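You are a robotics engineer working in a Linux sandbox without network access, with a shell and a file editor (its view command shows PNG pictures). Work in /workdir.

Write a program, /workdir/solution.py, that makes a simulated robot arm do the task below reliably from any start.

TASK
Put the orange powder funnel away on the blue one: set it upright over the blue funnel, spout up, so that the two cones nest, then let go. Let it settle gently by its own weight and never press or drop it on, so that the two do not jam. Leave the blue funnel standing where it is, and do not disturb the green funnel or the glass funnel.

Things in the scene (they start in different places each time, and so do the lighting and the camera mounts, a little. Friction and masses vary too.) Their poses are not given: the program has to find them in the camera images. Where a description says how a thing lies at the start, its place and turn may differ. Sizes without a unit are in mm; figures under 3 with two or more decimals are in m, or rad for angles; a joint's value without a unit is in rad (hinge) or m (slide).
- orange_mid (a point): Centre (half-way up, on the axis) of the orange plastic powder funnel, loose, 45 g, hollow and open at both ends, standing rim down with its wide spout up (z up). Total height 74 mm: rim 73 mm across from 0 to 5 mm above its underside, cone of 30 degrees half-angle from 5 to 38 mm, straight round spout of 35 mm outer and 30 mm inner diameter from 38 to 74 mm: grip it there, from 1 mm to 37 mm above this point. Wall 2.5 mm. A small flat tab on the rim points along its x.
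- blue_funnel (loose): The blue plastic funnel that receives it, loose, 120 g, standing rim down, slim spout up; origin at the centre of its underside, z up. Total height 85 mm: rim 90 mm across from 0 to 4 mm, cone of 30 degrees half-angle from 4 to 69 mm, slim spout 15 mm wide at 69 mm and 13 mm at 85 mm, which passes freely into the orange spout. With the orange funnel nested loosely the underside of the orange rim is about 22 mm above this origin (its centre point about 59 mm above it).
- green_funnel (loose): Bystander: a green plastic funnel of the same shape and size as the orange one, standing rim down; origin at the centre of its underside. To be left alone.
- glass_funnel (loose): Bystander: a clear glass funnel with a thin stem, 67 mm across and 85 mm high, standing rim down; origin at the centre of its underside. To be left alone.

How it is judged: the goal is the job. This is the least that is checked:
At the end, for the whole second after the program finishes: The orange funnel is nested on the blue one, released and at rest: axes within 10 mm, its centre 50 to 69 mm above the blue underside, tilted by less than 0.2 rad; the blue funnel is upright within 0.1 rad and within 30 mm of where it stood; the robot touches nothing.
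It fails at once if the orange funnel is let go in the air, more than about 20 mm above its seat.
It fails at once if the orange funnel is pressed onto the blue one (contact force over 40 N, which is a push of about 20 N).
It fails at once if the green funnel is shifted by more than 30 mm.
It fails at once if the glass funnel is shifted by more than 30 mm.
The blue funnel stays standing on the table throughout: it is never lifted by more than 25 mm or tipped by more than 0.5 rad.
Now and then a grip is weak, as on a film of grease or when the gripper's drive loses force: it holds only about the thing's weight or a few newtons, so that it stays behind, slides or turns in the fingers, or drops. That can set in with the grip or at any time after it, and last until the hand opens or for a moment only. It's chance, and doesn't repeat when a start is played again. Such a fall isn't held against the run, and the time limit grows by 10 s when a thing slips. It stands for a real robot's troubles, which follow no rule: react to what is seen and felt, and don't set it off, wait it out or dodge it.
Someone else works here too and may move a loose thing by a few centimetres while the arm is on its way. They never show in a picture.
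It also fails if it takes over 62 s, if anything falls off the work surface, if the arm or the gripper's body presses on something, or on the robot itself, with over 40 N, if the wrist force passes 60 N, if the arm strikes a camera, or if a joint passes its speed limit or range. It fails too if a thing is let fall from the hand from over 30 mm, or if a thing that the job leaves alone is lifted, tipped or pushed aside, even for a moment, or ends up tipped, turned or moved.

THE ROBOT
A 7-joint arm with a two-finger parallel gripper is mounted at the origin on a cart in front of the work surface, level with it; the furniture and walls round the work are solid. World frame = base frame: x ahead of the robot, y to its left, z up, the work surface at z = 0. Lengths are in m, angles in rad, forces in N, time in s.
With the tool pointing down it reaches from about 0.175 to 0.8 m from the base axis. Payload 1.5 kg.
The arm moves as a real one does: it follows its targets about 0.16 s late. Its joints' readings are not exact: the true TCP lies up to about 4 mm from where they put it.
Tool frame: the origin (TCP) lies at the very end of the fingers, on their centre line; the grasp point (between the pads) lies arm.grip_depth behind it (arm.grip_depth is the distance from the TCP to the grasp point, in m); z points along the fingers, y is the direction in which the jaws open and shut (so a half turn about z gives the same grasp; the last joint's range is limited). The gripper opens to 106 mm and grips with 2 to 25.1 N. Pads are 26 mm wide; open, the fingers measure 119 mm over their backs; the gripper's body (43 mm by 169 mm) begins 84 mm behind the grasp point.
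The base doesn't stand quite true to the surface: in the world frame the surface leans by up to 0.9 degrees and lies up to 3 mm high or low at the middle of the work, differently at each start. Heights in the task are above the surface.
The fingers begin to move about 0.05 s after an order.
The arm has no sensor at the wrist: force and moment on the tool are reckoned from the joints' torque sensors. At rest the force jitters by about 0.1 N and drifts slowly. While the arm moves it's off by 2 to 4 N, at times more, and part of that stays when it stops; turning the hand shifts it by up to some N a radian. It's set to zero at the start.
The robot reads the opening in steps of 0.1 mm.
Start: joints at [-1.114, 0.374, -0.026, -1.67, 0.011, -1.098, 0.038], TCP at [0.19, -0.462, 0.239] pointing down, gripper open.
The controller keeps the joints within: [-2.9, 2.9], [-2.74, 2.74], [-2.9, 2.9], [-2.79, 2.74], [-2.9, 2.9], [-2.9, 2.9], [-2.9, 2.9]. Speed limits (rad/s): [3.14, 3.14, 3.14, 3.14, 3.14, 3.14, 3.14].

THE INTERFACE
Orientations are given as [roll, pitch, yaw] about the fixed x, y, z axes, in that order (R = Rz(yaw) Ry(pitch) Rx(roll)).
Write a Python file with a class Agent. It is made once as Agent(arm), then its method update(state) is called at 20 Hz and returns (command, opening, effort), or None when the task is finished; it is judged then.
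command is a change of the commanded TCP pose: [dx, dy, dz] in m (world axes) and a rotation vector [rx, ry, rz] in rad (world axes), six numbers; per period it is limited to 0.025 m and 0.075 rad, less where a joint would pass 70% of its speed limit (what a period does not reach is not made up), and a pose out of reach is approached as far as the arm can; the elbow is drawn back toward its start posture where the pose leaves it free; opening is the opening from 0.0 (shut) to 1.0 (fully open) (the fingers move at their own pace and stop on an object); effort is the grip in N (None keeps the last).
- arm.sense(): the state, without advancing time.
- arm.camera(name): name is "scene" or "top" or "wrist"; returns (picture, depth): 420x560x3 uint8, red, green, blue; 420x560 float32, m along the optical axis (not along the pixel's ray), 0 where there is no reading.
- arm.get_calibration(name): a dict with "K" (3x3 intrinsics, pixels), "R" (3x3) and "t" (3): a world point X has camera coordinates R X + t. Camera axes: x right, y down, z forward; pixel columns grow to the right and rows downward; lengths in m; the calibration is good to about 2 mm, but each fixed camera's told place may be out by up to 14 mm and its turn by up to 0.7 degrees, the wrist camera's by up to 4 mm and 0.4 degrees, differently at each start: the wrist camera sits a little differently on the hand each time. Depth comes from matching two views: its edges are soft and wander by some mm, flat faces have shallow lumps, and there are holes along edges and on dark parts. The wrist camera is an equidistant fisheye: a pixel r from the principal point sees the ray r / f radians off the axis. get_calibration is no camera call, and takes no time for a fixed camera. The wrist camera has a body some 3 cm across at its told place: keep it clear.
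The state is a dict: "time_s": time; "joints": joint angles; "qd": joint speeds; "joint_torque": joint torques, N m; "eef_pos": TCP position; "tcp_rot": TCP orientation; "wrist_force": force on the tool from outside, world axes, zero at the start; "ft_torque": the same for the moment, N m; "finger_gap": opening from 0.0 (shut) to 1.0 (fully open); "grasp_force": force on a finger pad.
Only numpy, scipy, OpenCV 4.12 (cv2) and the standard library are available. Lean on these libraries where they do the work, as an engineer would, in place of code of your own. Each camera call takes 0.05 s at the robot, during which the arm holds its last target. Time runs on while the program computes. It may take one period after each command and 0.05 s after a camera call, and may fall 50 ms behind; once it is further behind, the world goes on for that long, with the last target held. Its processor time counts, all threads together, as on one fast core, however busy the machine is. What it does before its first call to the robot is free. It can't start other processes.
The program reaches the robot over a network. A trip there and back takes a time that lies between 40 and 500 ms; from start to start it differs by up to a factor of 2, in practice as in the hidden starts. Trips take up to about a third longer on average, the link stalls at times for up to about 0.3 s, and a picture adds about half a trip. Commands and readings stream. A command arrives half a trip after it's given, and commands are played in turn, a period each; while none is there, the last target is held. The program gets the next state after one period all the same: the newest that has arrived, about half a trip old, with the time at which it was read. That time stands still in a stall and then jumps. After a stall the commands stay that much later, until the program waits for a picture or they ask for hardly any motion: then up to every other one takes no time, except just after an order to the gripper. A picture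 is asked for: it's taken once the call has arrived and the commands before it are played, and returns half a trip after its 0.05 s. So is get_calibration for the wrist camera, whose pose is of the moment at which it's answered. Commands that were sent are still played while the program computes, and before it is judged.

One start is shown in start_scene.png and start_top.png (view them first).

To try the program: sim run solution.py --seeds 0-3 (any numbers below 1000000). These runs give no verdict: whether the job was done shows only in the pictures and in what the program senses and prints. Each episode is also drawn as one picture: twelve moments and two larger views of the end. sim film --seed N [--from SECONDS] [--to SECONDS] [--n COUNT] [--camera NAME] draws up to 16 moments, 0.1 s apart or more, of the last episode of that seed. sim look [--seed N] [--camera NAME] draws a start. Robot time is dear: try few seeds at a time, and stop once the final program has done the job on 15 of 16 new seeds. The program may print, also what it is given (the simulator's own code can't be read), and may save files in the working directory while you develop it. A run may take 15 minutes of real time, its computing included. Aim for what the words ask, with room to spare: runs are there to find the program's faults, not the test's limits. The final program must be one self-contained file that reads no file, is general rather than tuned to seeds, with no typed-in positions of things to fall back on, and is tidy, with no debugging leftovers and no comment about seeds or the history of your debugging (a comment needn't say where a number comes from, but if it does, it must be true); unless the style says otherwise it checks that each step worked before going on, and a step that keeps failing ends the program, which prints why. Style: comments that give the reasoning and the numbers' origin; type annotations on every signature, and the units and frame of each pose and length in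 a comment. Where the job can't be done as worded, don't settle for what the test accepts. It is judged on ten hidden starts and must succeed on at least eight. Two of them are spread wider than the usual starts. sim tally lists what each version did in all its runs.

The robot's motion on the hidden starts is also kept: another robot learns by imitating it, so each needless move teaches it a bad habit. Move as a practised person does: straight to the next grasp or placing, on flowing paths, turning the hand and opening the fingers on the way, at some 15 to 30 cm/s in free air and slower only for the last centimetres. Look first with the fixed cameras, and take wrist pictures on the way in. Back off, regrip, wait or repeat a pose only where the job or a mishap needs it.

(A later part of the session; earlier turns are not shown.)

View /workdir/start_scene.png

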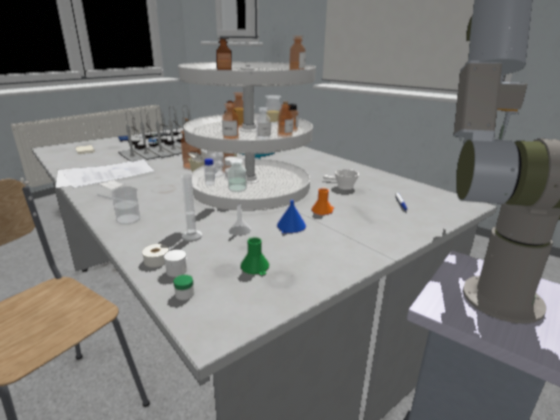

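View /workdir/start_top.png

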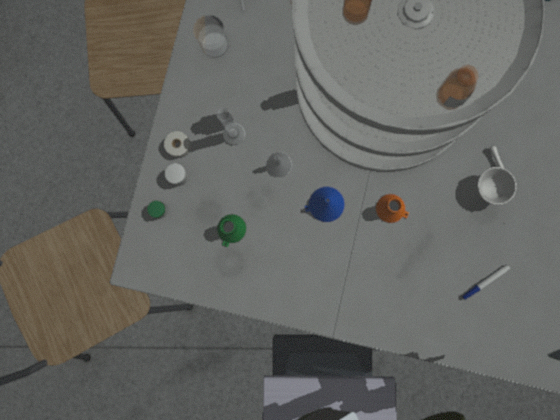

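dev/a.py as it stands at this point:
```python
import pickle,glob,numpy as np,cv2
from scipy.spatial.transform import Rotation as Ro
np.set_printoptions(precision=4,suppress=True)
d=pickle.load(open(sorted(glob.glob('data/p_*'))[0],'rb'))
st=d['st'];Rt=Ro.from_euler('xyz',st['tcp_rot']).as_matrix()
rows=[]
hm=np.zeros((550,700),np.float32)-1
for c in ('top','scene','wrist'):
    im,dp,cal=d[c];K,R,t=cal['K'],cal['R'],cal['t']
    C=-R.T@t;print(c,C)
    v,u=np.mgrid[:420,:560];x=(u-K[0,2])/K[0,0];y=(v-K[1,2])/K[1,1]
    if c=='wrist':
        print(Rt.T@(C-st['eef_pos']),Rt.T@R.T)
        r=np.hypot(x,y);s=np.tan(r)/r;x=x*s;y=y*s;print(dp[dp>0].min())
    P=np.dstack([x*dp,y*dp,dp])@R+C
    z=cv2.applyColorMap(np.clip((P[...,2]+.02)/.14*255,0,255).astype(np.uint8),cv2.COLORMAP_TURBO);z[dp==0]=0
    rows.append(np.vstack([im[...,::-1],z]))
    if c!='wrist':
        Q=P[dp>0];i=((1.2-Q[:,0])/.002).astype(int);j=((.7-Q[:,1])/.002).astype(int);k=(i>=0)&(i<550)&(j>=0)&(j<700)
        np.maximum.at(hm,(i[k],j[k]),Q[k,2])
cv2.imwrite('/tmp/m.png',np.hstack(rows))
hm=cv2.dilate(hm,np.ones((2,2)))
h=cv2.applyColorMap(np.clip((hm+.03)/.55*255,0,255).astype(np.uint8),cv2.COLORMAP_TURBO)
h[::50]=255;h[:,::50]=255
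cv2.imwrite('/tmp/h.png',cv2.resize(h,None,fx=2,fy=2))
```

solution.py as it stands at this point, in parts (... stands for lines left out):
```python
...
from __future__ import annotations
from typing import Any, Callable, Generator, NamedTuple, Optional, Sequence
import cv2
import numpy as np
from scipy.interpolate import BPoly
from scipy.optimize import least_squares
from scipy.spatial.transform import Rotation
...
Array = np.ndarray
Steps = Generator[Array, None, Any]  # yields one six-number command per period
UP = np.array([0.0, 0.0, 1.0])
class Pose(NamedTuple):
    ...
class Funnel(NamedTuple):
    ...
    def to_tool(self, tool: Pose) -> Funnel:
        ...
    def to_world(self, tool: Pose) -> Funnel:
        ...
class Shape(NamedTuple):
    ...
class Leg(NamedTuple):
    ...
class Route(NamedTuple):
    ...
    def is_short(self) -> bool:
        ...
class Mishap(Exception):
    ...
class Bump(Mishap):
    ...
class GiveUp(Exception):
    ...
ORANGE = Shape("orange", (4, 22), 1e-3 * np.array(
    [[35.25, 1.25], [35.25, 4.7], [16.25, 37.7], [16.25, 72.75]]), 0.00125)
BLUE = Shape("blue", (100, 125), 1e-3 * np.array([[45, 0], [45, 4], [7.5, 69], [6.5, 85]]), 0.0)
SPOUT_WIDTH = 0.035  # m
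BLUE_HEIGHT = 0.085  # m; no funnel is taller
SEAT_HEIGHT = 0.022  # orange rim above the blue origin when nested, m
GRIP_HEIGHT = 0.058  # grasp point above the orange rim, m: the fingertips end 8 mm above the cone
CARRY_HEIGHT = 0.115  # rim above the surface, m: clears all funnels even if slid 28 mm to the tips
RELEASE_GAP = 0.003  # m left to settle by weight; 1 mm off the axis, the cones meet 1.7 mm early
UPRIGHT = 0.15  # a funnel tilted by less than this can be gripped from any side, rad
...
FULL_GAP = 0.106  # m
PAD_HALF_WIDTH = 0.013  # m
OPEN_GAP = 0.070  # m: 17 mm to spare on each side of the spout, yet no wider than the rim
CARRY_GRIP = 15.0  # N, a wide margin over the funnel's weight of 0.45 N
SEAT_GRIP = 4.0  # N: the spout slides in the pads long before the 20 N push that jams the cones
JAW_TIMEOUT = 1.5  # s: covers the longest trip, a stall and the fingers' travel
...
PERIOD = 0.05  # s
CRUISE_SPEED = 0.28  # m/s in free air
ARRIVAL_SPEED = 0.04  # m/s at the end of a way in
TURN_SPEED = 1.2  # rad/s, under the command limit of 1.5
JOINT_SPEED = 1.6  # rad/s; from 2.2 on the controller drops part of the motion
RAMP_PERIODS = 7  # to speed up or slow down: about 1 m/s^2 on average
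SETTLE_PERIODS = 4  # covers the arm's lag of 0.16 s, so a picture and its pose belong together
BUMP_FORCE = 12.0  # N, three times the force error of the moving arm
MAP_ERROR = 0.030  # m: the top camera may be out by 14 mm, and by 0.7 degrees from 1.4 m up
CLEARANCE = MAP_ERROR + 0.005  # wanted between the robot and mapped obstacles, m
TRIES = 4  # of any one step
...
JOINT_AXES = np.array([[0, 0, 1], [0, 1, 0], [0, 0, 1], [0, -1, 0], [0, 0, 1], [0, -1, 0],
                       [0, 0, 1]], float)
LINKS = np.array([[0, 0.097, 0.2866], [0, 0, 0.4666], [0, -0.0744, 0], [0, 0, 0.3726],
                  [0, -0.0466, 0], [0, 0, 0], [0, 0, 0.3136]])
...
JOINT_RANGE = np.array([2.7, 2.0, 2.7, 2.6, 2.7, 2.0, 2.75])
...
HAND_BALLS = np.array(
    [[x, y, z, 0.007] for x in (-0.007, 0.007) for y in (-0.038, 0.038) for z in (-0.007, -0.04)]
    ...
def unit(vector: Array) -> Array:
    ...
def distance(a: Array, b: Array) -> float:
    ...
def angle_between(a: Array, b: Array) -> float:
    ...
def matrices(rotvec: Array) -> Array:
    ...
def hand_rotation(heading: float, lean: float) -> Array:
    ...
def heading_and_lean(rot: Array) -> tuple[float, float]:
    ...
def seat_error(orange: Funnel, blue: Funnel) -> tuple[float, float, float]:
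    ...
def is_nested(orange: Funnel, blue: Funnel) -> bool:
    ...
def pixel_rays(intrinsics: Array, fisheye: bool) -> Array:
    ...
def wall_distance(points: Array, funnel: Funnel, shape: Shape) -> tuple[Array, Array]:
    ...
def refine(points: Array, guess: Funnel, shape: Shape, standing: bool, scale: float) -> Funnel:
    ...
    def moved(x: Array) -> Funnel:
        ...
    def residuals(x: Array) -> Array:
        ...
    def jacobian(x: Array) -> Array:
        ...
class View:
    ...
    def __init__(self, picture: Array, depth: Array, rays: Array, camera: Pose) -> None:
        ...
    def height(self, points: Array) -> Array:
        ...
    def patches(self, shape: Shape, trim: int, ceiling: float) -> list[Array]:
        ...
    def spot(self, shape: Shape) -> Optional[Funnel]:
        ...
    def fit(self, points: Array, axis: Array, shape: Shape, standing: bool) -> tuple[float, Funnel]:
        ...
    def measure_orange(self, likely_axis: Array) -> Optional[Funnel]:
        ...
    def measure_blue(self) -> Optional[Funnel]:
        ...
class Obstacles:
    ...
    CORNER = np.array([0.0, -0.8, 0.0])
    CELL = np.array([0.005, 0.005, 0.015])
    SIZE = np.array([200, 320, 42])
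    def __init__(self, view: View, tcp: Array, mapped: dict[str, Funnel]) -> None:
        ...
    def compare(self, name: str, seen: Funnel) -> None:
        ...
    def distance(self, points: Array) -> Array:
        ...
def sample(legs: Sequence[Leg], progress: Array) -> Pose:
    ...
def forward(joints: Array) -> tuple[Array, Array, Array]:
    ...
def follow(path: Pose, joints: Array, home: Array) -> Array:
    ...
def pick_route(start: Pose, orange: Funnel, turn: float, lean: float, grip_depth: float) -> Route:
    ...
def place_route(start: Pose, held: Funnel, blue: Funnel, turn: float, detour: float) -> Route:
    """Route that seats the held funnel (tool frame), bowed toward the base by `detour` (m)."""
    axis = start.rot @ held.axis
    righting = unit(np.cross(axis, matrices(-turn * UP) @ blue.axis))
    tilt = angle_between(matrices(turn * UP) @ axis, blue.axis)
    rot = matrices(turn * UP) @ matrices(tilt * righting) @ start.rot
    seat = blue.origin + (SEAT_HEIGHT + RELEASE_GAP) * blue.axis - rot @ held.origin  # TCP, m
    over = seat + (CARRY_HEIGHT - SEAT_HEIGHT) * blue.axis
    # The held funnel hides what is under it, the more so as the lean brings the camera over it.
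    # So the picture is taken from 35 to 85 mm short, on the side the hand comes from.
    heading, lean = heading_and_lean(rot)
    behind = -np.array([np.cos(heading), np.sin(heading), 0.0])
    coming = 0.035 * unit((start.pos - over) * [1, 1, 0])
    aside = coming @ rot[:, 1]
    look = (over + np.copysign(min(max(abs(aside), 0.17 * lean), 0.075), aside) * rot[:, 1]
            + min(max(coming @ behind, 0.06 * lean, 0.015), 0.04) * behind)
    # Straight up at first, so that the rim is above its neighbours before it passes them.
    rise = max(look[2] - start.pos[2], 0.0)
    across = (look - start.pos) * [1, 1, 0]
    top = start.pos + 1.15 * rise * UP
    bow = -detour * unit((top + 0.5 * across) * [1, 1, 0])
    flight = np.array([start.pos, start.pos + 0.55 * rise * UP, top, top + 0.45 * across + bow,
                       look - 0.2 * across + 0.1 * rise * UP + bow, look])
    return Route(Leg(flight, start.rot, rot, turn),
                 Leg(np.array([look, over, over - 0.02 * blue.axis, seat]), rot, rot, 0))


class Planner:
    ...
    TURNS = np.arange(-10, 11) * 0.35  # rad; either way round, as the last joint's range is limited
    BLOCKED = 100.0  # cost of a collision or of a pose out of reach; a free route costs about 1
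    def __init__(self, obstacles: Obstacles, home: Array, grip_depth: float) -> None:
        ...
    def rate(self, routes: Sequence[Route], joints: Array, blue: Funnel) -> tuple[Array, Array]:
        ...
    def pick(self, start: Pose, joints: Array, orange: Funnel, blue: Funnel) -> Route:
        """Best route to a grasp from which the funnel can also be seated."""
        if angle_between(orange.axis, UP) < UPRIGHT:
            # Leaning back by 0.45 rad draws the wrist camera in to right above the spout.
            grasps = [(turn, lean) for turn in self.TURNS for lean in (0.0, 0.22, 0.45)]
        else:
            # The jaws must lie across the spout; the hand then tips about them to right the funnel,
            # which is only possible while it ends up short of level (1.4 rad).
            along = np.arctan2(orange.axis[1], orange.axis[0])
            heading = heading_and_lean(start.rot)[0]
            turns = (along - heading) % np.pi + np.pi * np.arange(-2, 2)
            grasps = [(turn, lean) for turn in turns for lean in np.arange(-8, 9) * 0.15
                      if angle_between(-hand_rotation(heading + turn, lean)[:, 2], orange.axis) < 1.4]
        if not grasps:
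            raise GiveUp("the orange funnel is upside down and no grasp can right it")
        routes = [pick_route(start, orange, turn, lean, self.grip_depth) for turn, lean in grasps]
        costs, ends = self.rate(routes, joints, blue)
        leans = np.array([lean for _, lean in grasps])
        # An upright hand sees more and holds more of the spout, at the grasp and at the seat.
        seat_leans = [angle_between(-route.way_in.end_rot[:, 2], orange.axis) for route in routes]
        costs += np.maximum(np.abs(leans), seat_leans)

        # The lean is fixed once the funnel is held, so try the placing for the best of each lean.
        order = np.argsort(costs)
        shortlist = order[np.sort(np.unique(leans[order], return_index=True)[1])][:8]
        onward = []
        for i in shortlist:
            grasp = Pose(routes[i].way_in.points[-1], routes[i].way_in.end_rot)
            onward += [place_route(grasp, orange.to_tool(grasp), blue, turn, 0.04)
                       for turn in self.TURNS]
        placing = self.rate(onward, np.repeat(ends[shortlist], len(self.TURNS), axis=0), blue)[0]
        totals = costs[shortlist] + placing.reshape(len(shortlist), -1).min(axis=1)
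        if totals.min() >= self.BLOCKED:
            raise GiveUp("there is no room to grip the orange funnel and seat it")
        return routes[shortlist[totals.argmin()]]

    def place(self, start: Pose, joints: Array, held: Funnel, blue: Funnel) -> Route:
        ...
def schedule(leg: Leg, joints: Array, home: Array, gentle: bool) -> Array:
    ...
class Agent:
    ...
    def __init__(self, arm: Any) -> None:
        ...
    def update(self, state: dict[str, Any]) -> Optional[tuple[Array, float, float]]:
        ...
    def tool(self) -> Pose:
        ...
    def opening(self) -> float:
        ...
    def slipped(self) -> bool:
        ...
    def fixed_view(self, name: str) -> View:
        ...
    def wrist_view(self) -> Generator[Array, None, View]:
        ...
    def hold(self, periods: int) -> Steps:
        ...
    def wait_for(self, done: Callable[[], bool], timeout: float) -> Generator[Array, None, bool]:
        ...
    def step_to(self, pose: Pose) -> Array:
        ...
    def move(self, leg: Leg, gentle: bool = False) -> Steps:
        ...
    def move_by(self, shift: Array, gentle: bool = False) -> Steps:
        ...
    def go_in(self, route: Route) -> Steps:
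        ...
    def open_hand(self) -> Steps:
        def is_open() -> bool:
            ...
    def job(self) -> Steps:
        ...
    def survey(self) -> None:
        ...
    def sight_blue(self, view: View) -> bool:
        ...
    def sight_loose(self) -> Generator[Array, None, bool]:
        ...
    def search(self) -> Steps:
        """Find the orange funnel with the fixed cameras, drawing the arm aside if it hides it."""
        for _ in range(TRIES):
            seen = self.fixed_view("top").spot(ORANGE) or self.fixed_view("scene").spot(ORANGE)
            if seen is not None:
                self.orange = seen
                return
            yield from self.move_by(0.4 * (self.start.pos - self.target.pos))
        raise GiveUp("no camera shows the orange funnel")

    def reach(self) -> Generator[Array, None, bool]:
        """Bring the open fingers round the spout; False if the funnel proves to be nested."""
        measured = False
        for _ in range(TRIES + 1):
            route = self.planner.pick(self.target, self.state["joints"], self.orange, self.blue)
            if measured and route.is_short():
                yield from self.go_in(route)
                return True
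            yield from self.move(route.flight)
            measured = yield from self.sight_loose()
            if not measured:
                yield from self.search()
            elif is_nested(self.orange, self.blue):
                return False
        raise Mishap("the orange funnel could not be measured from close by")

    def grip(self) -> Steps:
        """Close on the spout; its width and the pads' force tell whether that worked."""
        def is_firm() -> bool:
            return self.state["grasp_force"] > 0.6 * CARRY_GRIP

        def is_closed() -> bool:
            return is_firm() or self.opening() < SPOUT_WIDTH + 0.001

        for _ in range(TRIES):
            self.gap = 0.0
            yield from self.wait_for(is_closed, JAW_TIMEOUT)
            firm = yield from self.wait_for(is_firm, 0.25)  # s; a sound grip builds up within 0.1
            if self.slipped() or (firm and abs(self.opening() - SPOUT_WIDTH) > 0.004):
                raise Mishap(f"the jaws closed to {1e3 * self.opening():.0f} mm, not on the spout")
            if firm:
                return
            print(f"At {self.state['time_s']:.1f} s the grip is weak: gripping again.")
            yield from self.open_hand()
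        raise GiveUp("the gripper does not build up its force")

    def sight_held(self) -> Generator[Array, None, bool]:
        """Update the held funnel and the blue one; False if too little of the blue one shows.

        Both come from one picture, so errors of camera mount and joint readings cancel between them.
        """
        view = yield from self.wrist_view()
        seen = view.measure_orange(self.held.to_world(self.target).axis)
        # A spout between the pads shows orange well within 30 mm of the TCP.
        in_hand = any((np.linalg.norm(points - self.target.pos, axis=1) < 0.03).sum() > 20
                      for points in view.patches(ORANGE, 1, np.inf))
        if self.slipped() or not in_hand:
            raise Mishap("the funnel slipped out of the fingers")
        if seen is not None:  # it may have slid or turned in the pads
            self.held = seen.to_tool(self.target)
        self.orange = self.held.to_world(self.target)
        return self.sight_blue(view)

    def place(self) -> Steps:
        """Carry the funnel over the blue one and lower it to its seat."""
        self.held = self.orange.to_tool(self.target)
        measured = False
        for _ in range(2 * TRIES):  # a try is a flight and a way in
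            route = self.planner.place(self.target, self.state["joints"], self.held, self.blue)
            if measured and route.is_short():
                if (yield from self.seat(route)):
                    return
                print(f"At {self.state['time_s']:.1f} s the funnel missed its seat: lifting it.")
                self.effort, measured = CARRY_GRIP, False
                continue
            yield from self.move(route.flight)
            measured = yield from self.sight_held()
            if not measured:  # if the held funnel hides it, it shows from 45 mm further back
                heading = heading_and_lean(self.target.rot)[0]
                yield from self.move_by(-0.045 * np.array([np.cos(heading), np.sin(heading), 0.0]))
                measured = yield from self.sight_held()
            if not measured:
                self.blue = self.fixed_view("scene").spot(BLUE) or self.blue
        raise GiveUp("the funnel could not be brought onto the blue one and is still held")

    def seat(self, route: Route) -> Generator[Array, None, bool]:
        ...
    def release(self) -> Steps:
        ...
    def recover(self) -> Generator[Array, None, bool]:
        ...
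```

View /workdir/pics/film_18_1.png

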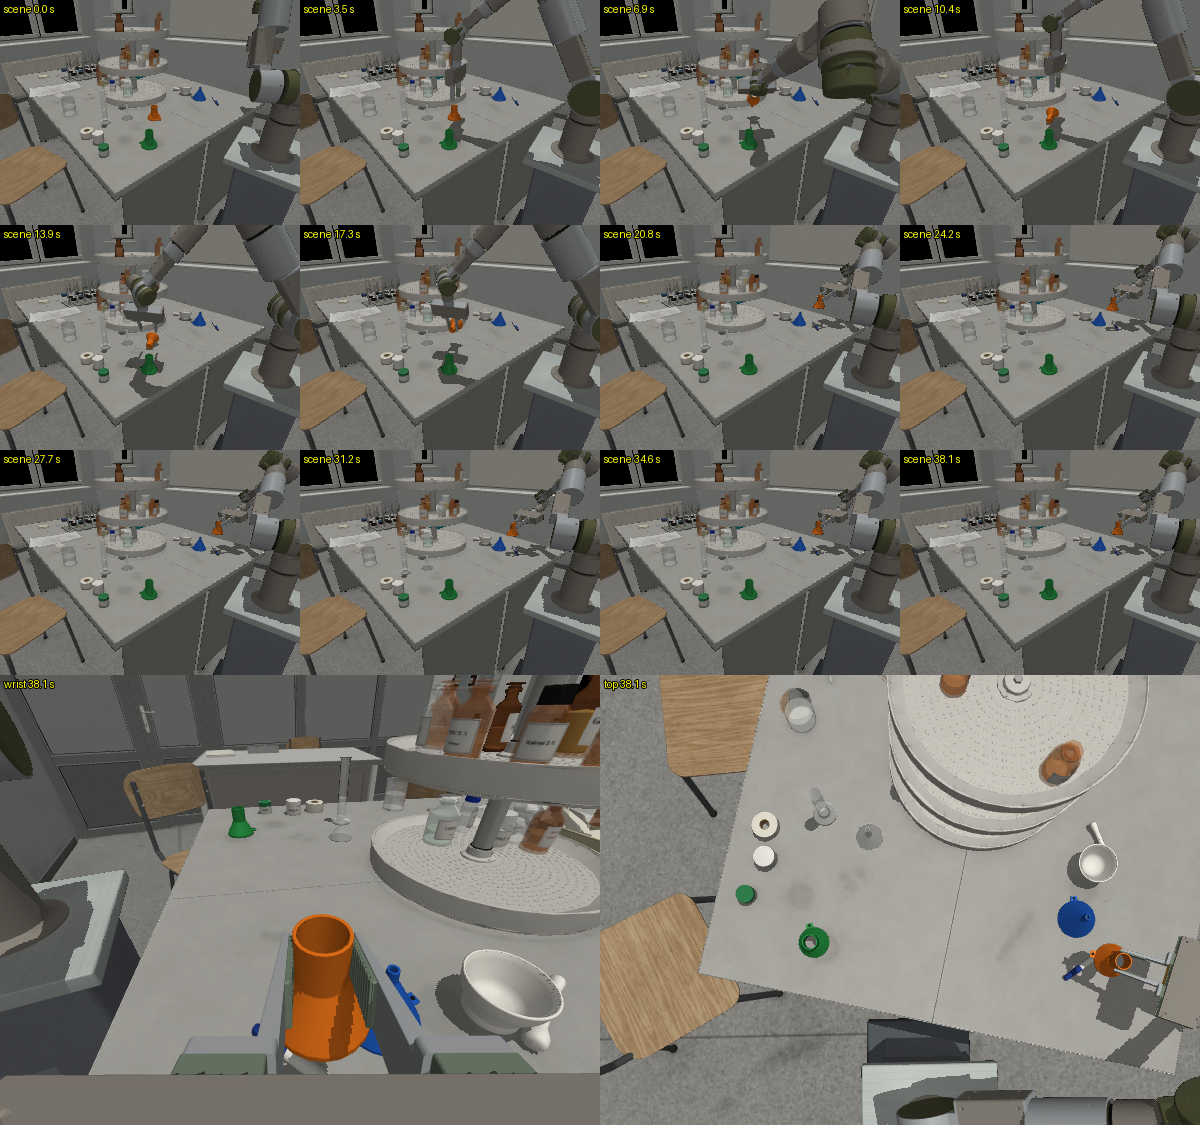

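```bash
cd /workdir; python3 - <<'E'
s=open('solution.py').read()
def rep(a,b):
    global s
    assert s.count(a)==1,(s.count(a),a); s=s.replace(a,b)
def between(a,b,new):
    global s
    i=s.index(a);j=s.index(b,i);s=s[:i]+new+s[j:]
rep("""    # The held funnel hides what is under it, the more so as the lean brings the camera over it.
    # So the picture is taken from 35 to 85 mm short, on the side the hand comes from.
""","""    # Funnel and fingers hide what is under them, so the picture is taken from 35 mm short, on the
    # side the hand comes from. Leaning back hides more: then from up to 130 mm aside, and behind.
""")
rep("0.17 * lean), 0.075)","0.17 * lean), 0.13)")
rep("min(max(coming @ behind, 0.06 * lean, 0.015), 0.04) * behind","max(coming @ behind, 0.1 * lean * abs(lean), 0.015) * behind")
rep("""        # A spout between the pads shows orange well within 30 mm of the TCP.
        in_hand = any((np.linalg.norm(points - self.target.pos, axis=1) < 0.03).sum() > 20
                      for points in view.patches(ORANGE, 1, np.inf))
""","""        # Jaws that have lost their force (under 1 N) need not close on losing the funnel, but a
        # spout between them shows as orange pixels within 30 mm of the TCP.
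        in_hand = self.state["grasp_force"] > 1.0 or any(
            (np.linalg.norm(points - self.target.pos, axis=1) < 0.03).sum() > 20
            for points in view.patches(ORANGE, 1, np.inf))
""")
between("        measured = False\n        for _ in range(2 * TRIES)",'        raise GiveUp("the funnel could not be brought','''        for _ in range(TRIES):
            yield from self.move(self.route_to_seat().flight)
            if not (yield from self.sight_held()):
                # If the held funnel hides the blue one, it shows from 45 mm further back.
                heading = heading_and_lean(self.target.rot)[0]
                yield from self.move_by(-0.045 * np.array([np.cos(heading), np.sin(heading), 0.0]))
                if not (yield from self.sight_held()):
                    self.blue = self.fixed_view("scene").spot(BLUE) or self.blue
                    continue
            route = self.route_to_seat()
            if route.is_short():
                if (yield from self.seat(route)):
                    return
                print(f"At {self.state['time_s']:.1f} s the funnel missed its seat: lifting it.")
                self.effort = CARRY_GRIP
''')
rep("    def place(self) -> Steps:",'''    def route_to_seat(self) -> Route:
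        return self.planner.place(self.target, self.state["joints"], self.held, self.blue)

    def place(self) -> Steps:''')
open('solution.py','w').write(s)
E
(cat solution.py dev/tail.py dev/lay.py; echo "HD=-1.3;LN=1.25") > dev/dbg2.py; sim run dev/dbg2.py --seeds 1 | (head -2; tail -22)
cat solution.py dev/tail.py | sed 's/for lean in (0.0, 0.22, 0.45)/for lean in (0.45,)/' > dev/dbg3.py; sim run dev/dbg3.py --seeds 3
for s in $(seq 200 223); do sim look --seed $s --camera top; done | awk '{print $2}' > /tmp/l.txt; python3 -c "
import cv2,numpy as np
im=[cv2.putText(cv2.imread(f.strip())[80:340,100:540].copy(),str(200+i),(5,20),0,.7,(0,255,255),2) for i,f in enumerate(open('/tmp/l.txt'))]
cv2.imwrite('/tmp/m.png',np.vstack([np.hstack(im[i:i+4]) for i in range(0,24,4)]))"; sim tally | tail -8
```

View /tmp/m.png

```text
seed 1: ran (29.37 s, 1.13 s of it while the program computed)
  peaks (forces smoothed over 0.04 s; joint_speed as a share of its limit): {'wrist_N': 3.82, 'joint_speed': 0.66}
         o (array([ 0.482, -0.3  ,  0.119]), array([ 0.027, -0.021,  0.999])) [54.3 -0.   3. ]
         b [ 0.484 -0.363  0.001] [62.5 95.6 26.7]
    move t=21.19 [ 0.488 -0.356  0.08 ] [-2.269 -1.377] turn 0.00
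          t=22.06 grip 3.9 gap 34.9 [ 0.488 -0.352  0.139]
      pic t=23.05 drift [ 0.5 -1.6  0.2] qd 0.035 q [-1.37  1.18  0.47 -1.3   0.8  -1.45  0.78] F [-4.7  2.4 -6.9]
         o (array([ 0.485, -0.364,  0.027]), array([0.003, 0.003, 1.   ])) [54.3 -0.3  2.9]
         b None [1.7 3.2 7.4]
    move t=23.45 [ 0.46  -0.391  0.135] [-2.271 -1.378] turn 0.00
      pic t=24.54 drift [ 0.1  1.1 -0.4] qd 0.017 q [-1.46  1.11  0.53 -1.28  0.75 -1.53  0.88] F [-4.8  1.2 -9.3]
         o None None
         b [ 0.485 -0.363  0.003] None
    At 24.5 s the funnel was not seen to settle in its seat.
      pic t=25.22 drift [-0.2 -0.6  0.3] qd 0.017 q [-1.46  1.11  0.54 -1.28  0.75 -1.52  0.88] F [-4.2  1.6 -8.1]
         o None None
         b [ 0.485 -0.363  0.002] None
    move t=25.22 [ 0.475 -0.337  0.115] [-1.22  0.  ] turn 1.05
      pic t=27.98 drift [-0.2  0.6  0.8] qd 0.045 q [-0.71  0.62  0.2  -1.63 -0.15 -0.91  0.77] F [ 0.8  2.4 -0.2]
         o (array([ 0.483, -0.361,  0.021]), array([ 0.011, -0.008,  1.   ])) [26.   1.3 95. ]
         b [ 0.482 -0.361 -0.002] [0.6 0.6 9.1]
    Nested: 0.6 mm off the axis, +0.6 mm from the nominal seat, tilted 0.009 rad.
seed 1 drawn, picture: /workdir/pics/film_19_1.png
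1 run
seed 3: ran (11.15 s)
  peaks (forces smoothed over 0.04 s; joint_speed as a share of its limit): {'wrist_N': 1.96, 'joint_speed': 0.44}; upsets: ['orange_funnel was moved 25 mm at 2.1 s']
  printed:
    id 169447
    survey [ 0.552 -0.065  0.   ] [ 0.588 -0.25   0.   ]
    move t=0.09 [ 0.543 -0.071  0.115] [0.57 0.45] turn 1.75
      pic t=3.30 drift [-1.3 -1.2  0.9] qd 0.030 q [-0.58  0.44  0.39 -2.02  0.4  -0.42 -1.17] F [-2.5 -2.2 -1.7]
         o (array([ 0.538, -0.035, -0.003]), array([ 0.002, -0.013,  1.   ])) [-36.9 -34.  114.3]
         b [ 0.588 -0.244 -0.004] [214.4 -21.6  13.7]
    move t=3.30 [ 0.542 -0.033  0.044] [0.568 0.45 ] turn 0.00
          t=4.80 grip 15.1 gap 34.9 [ 0.542 -0.032  0.044]
    move t=4.80 [ 0.554 -0.173  0.161] [0.217 0.455] turn -0.35
      pic t=6.47 drift [ 0.1  1.7 -0.5] qd 0.007 q [-0.49  0.42  0.12 -1.89  0.44 -0.49 -0.96] F [-2.1 -0.2 -1.2]
         o (array([ 0.55 , -0.174,  0.113]), array([-0.019,  0.003,  1.   ])) [-25.5   1.1  39.7]
         b [ 0.588 -0.244 -0.004] [80.4 94.7 12. ]
    move t=6.47 [ 0.593 -0.242  0.068] [0.219 0.45 ] turn 0.00
          t=7.32 grip 4.0 gap 35.3 [ 0.589 -0.24   0.123]
      pic t=8.33 drift [ 0.2 -1.   0. ] qd 0.008 q [-0.64  0.67  0.2  -1.76  0.43 -0.42 -1.08] F [-2.2 -1.3 -1.9]
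         o (array([ 0.587, -0.245,  0.022]), array([-0.009, -0.001,  1.   ])) [-25.5   1.2  39.5]
         b [ 0.587 -0.244 -0.004] [1.1 3.5 5.8]
    move t=8.62 [ 0.578 -0.246  0.137] [0.218 0.45 ] turn 0.00
      pic t=9.75 drift [-0.6  0.4 -1.3] qd 0.006 q [-0.64  0.54  0.17 -1.75  0.4  -0.55 -1.04] F [-1.4 -0.7 -1.7]
         o (array([ 0.587, -0.244,  0.019]), array([-0.008, -0.021,  1.   ])) [-41.1   1.  109.2]
         b [ 0.587 -0.243 -0.003] [ 1.2  0.3 13.2]
    Nested: 1.2 mm off the axis, +0.3 mm from the nominal seat, tilted 0.013 rad.
seed 3 drawn, picture: /workdir/pics/film_20_3.png
1 run
version 5, dev/dbg.py: 6 runs, on seeds 5-10; peak wrist force 3 N, highest fall 0 mm, largest shift of a thing to be left alone 1 mm
version 6, dev/dbg2.py: 1 runs, on seeds 5; peak wrist force 2 N, highest fall 0 mm, largest shift of a thing to be left alone 0 mm
version 7, dev/dbg2.py: 2 runs, on seeds 7-8; peak wrist force 4 N, highest fall 98 mm, largest shift of a thing to be left alone 0 mm
version 8, dev/dbg2.py: 1 runs, on seeds 7; peak wrist force 2 N, highest fall 15 mm, largest shift of a thing to be left alone 0 mm
version 9, dev/dbg2.py: 1 runs, on seeds 1; peak wrist force 2 N, highest fall 10 mm, largest shift of a thing to be left alone 0 mm
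version 10, dev/dbg2.py: 1 runs, on seeds 1; peak wrist force 4 N, highest fall 9 mm, largest shift of a thing to be left alone 2 mm
version 11, dev/dbg3.py: 1 runs, on seeds 3; peak wrist force 2 N, highest fall 0 mm, largest shift of a thing to be left alone 0 mm
The program as it stands hasn't run.
```

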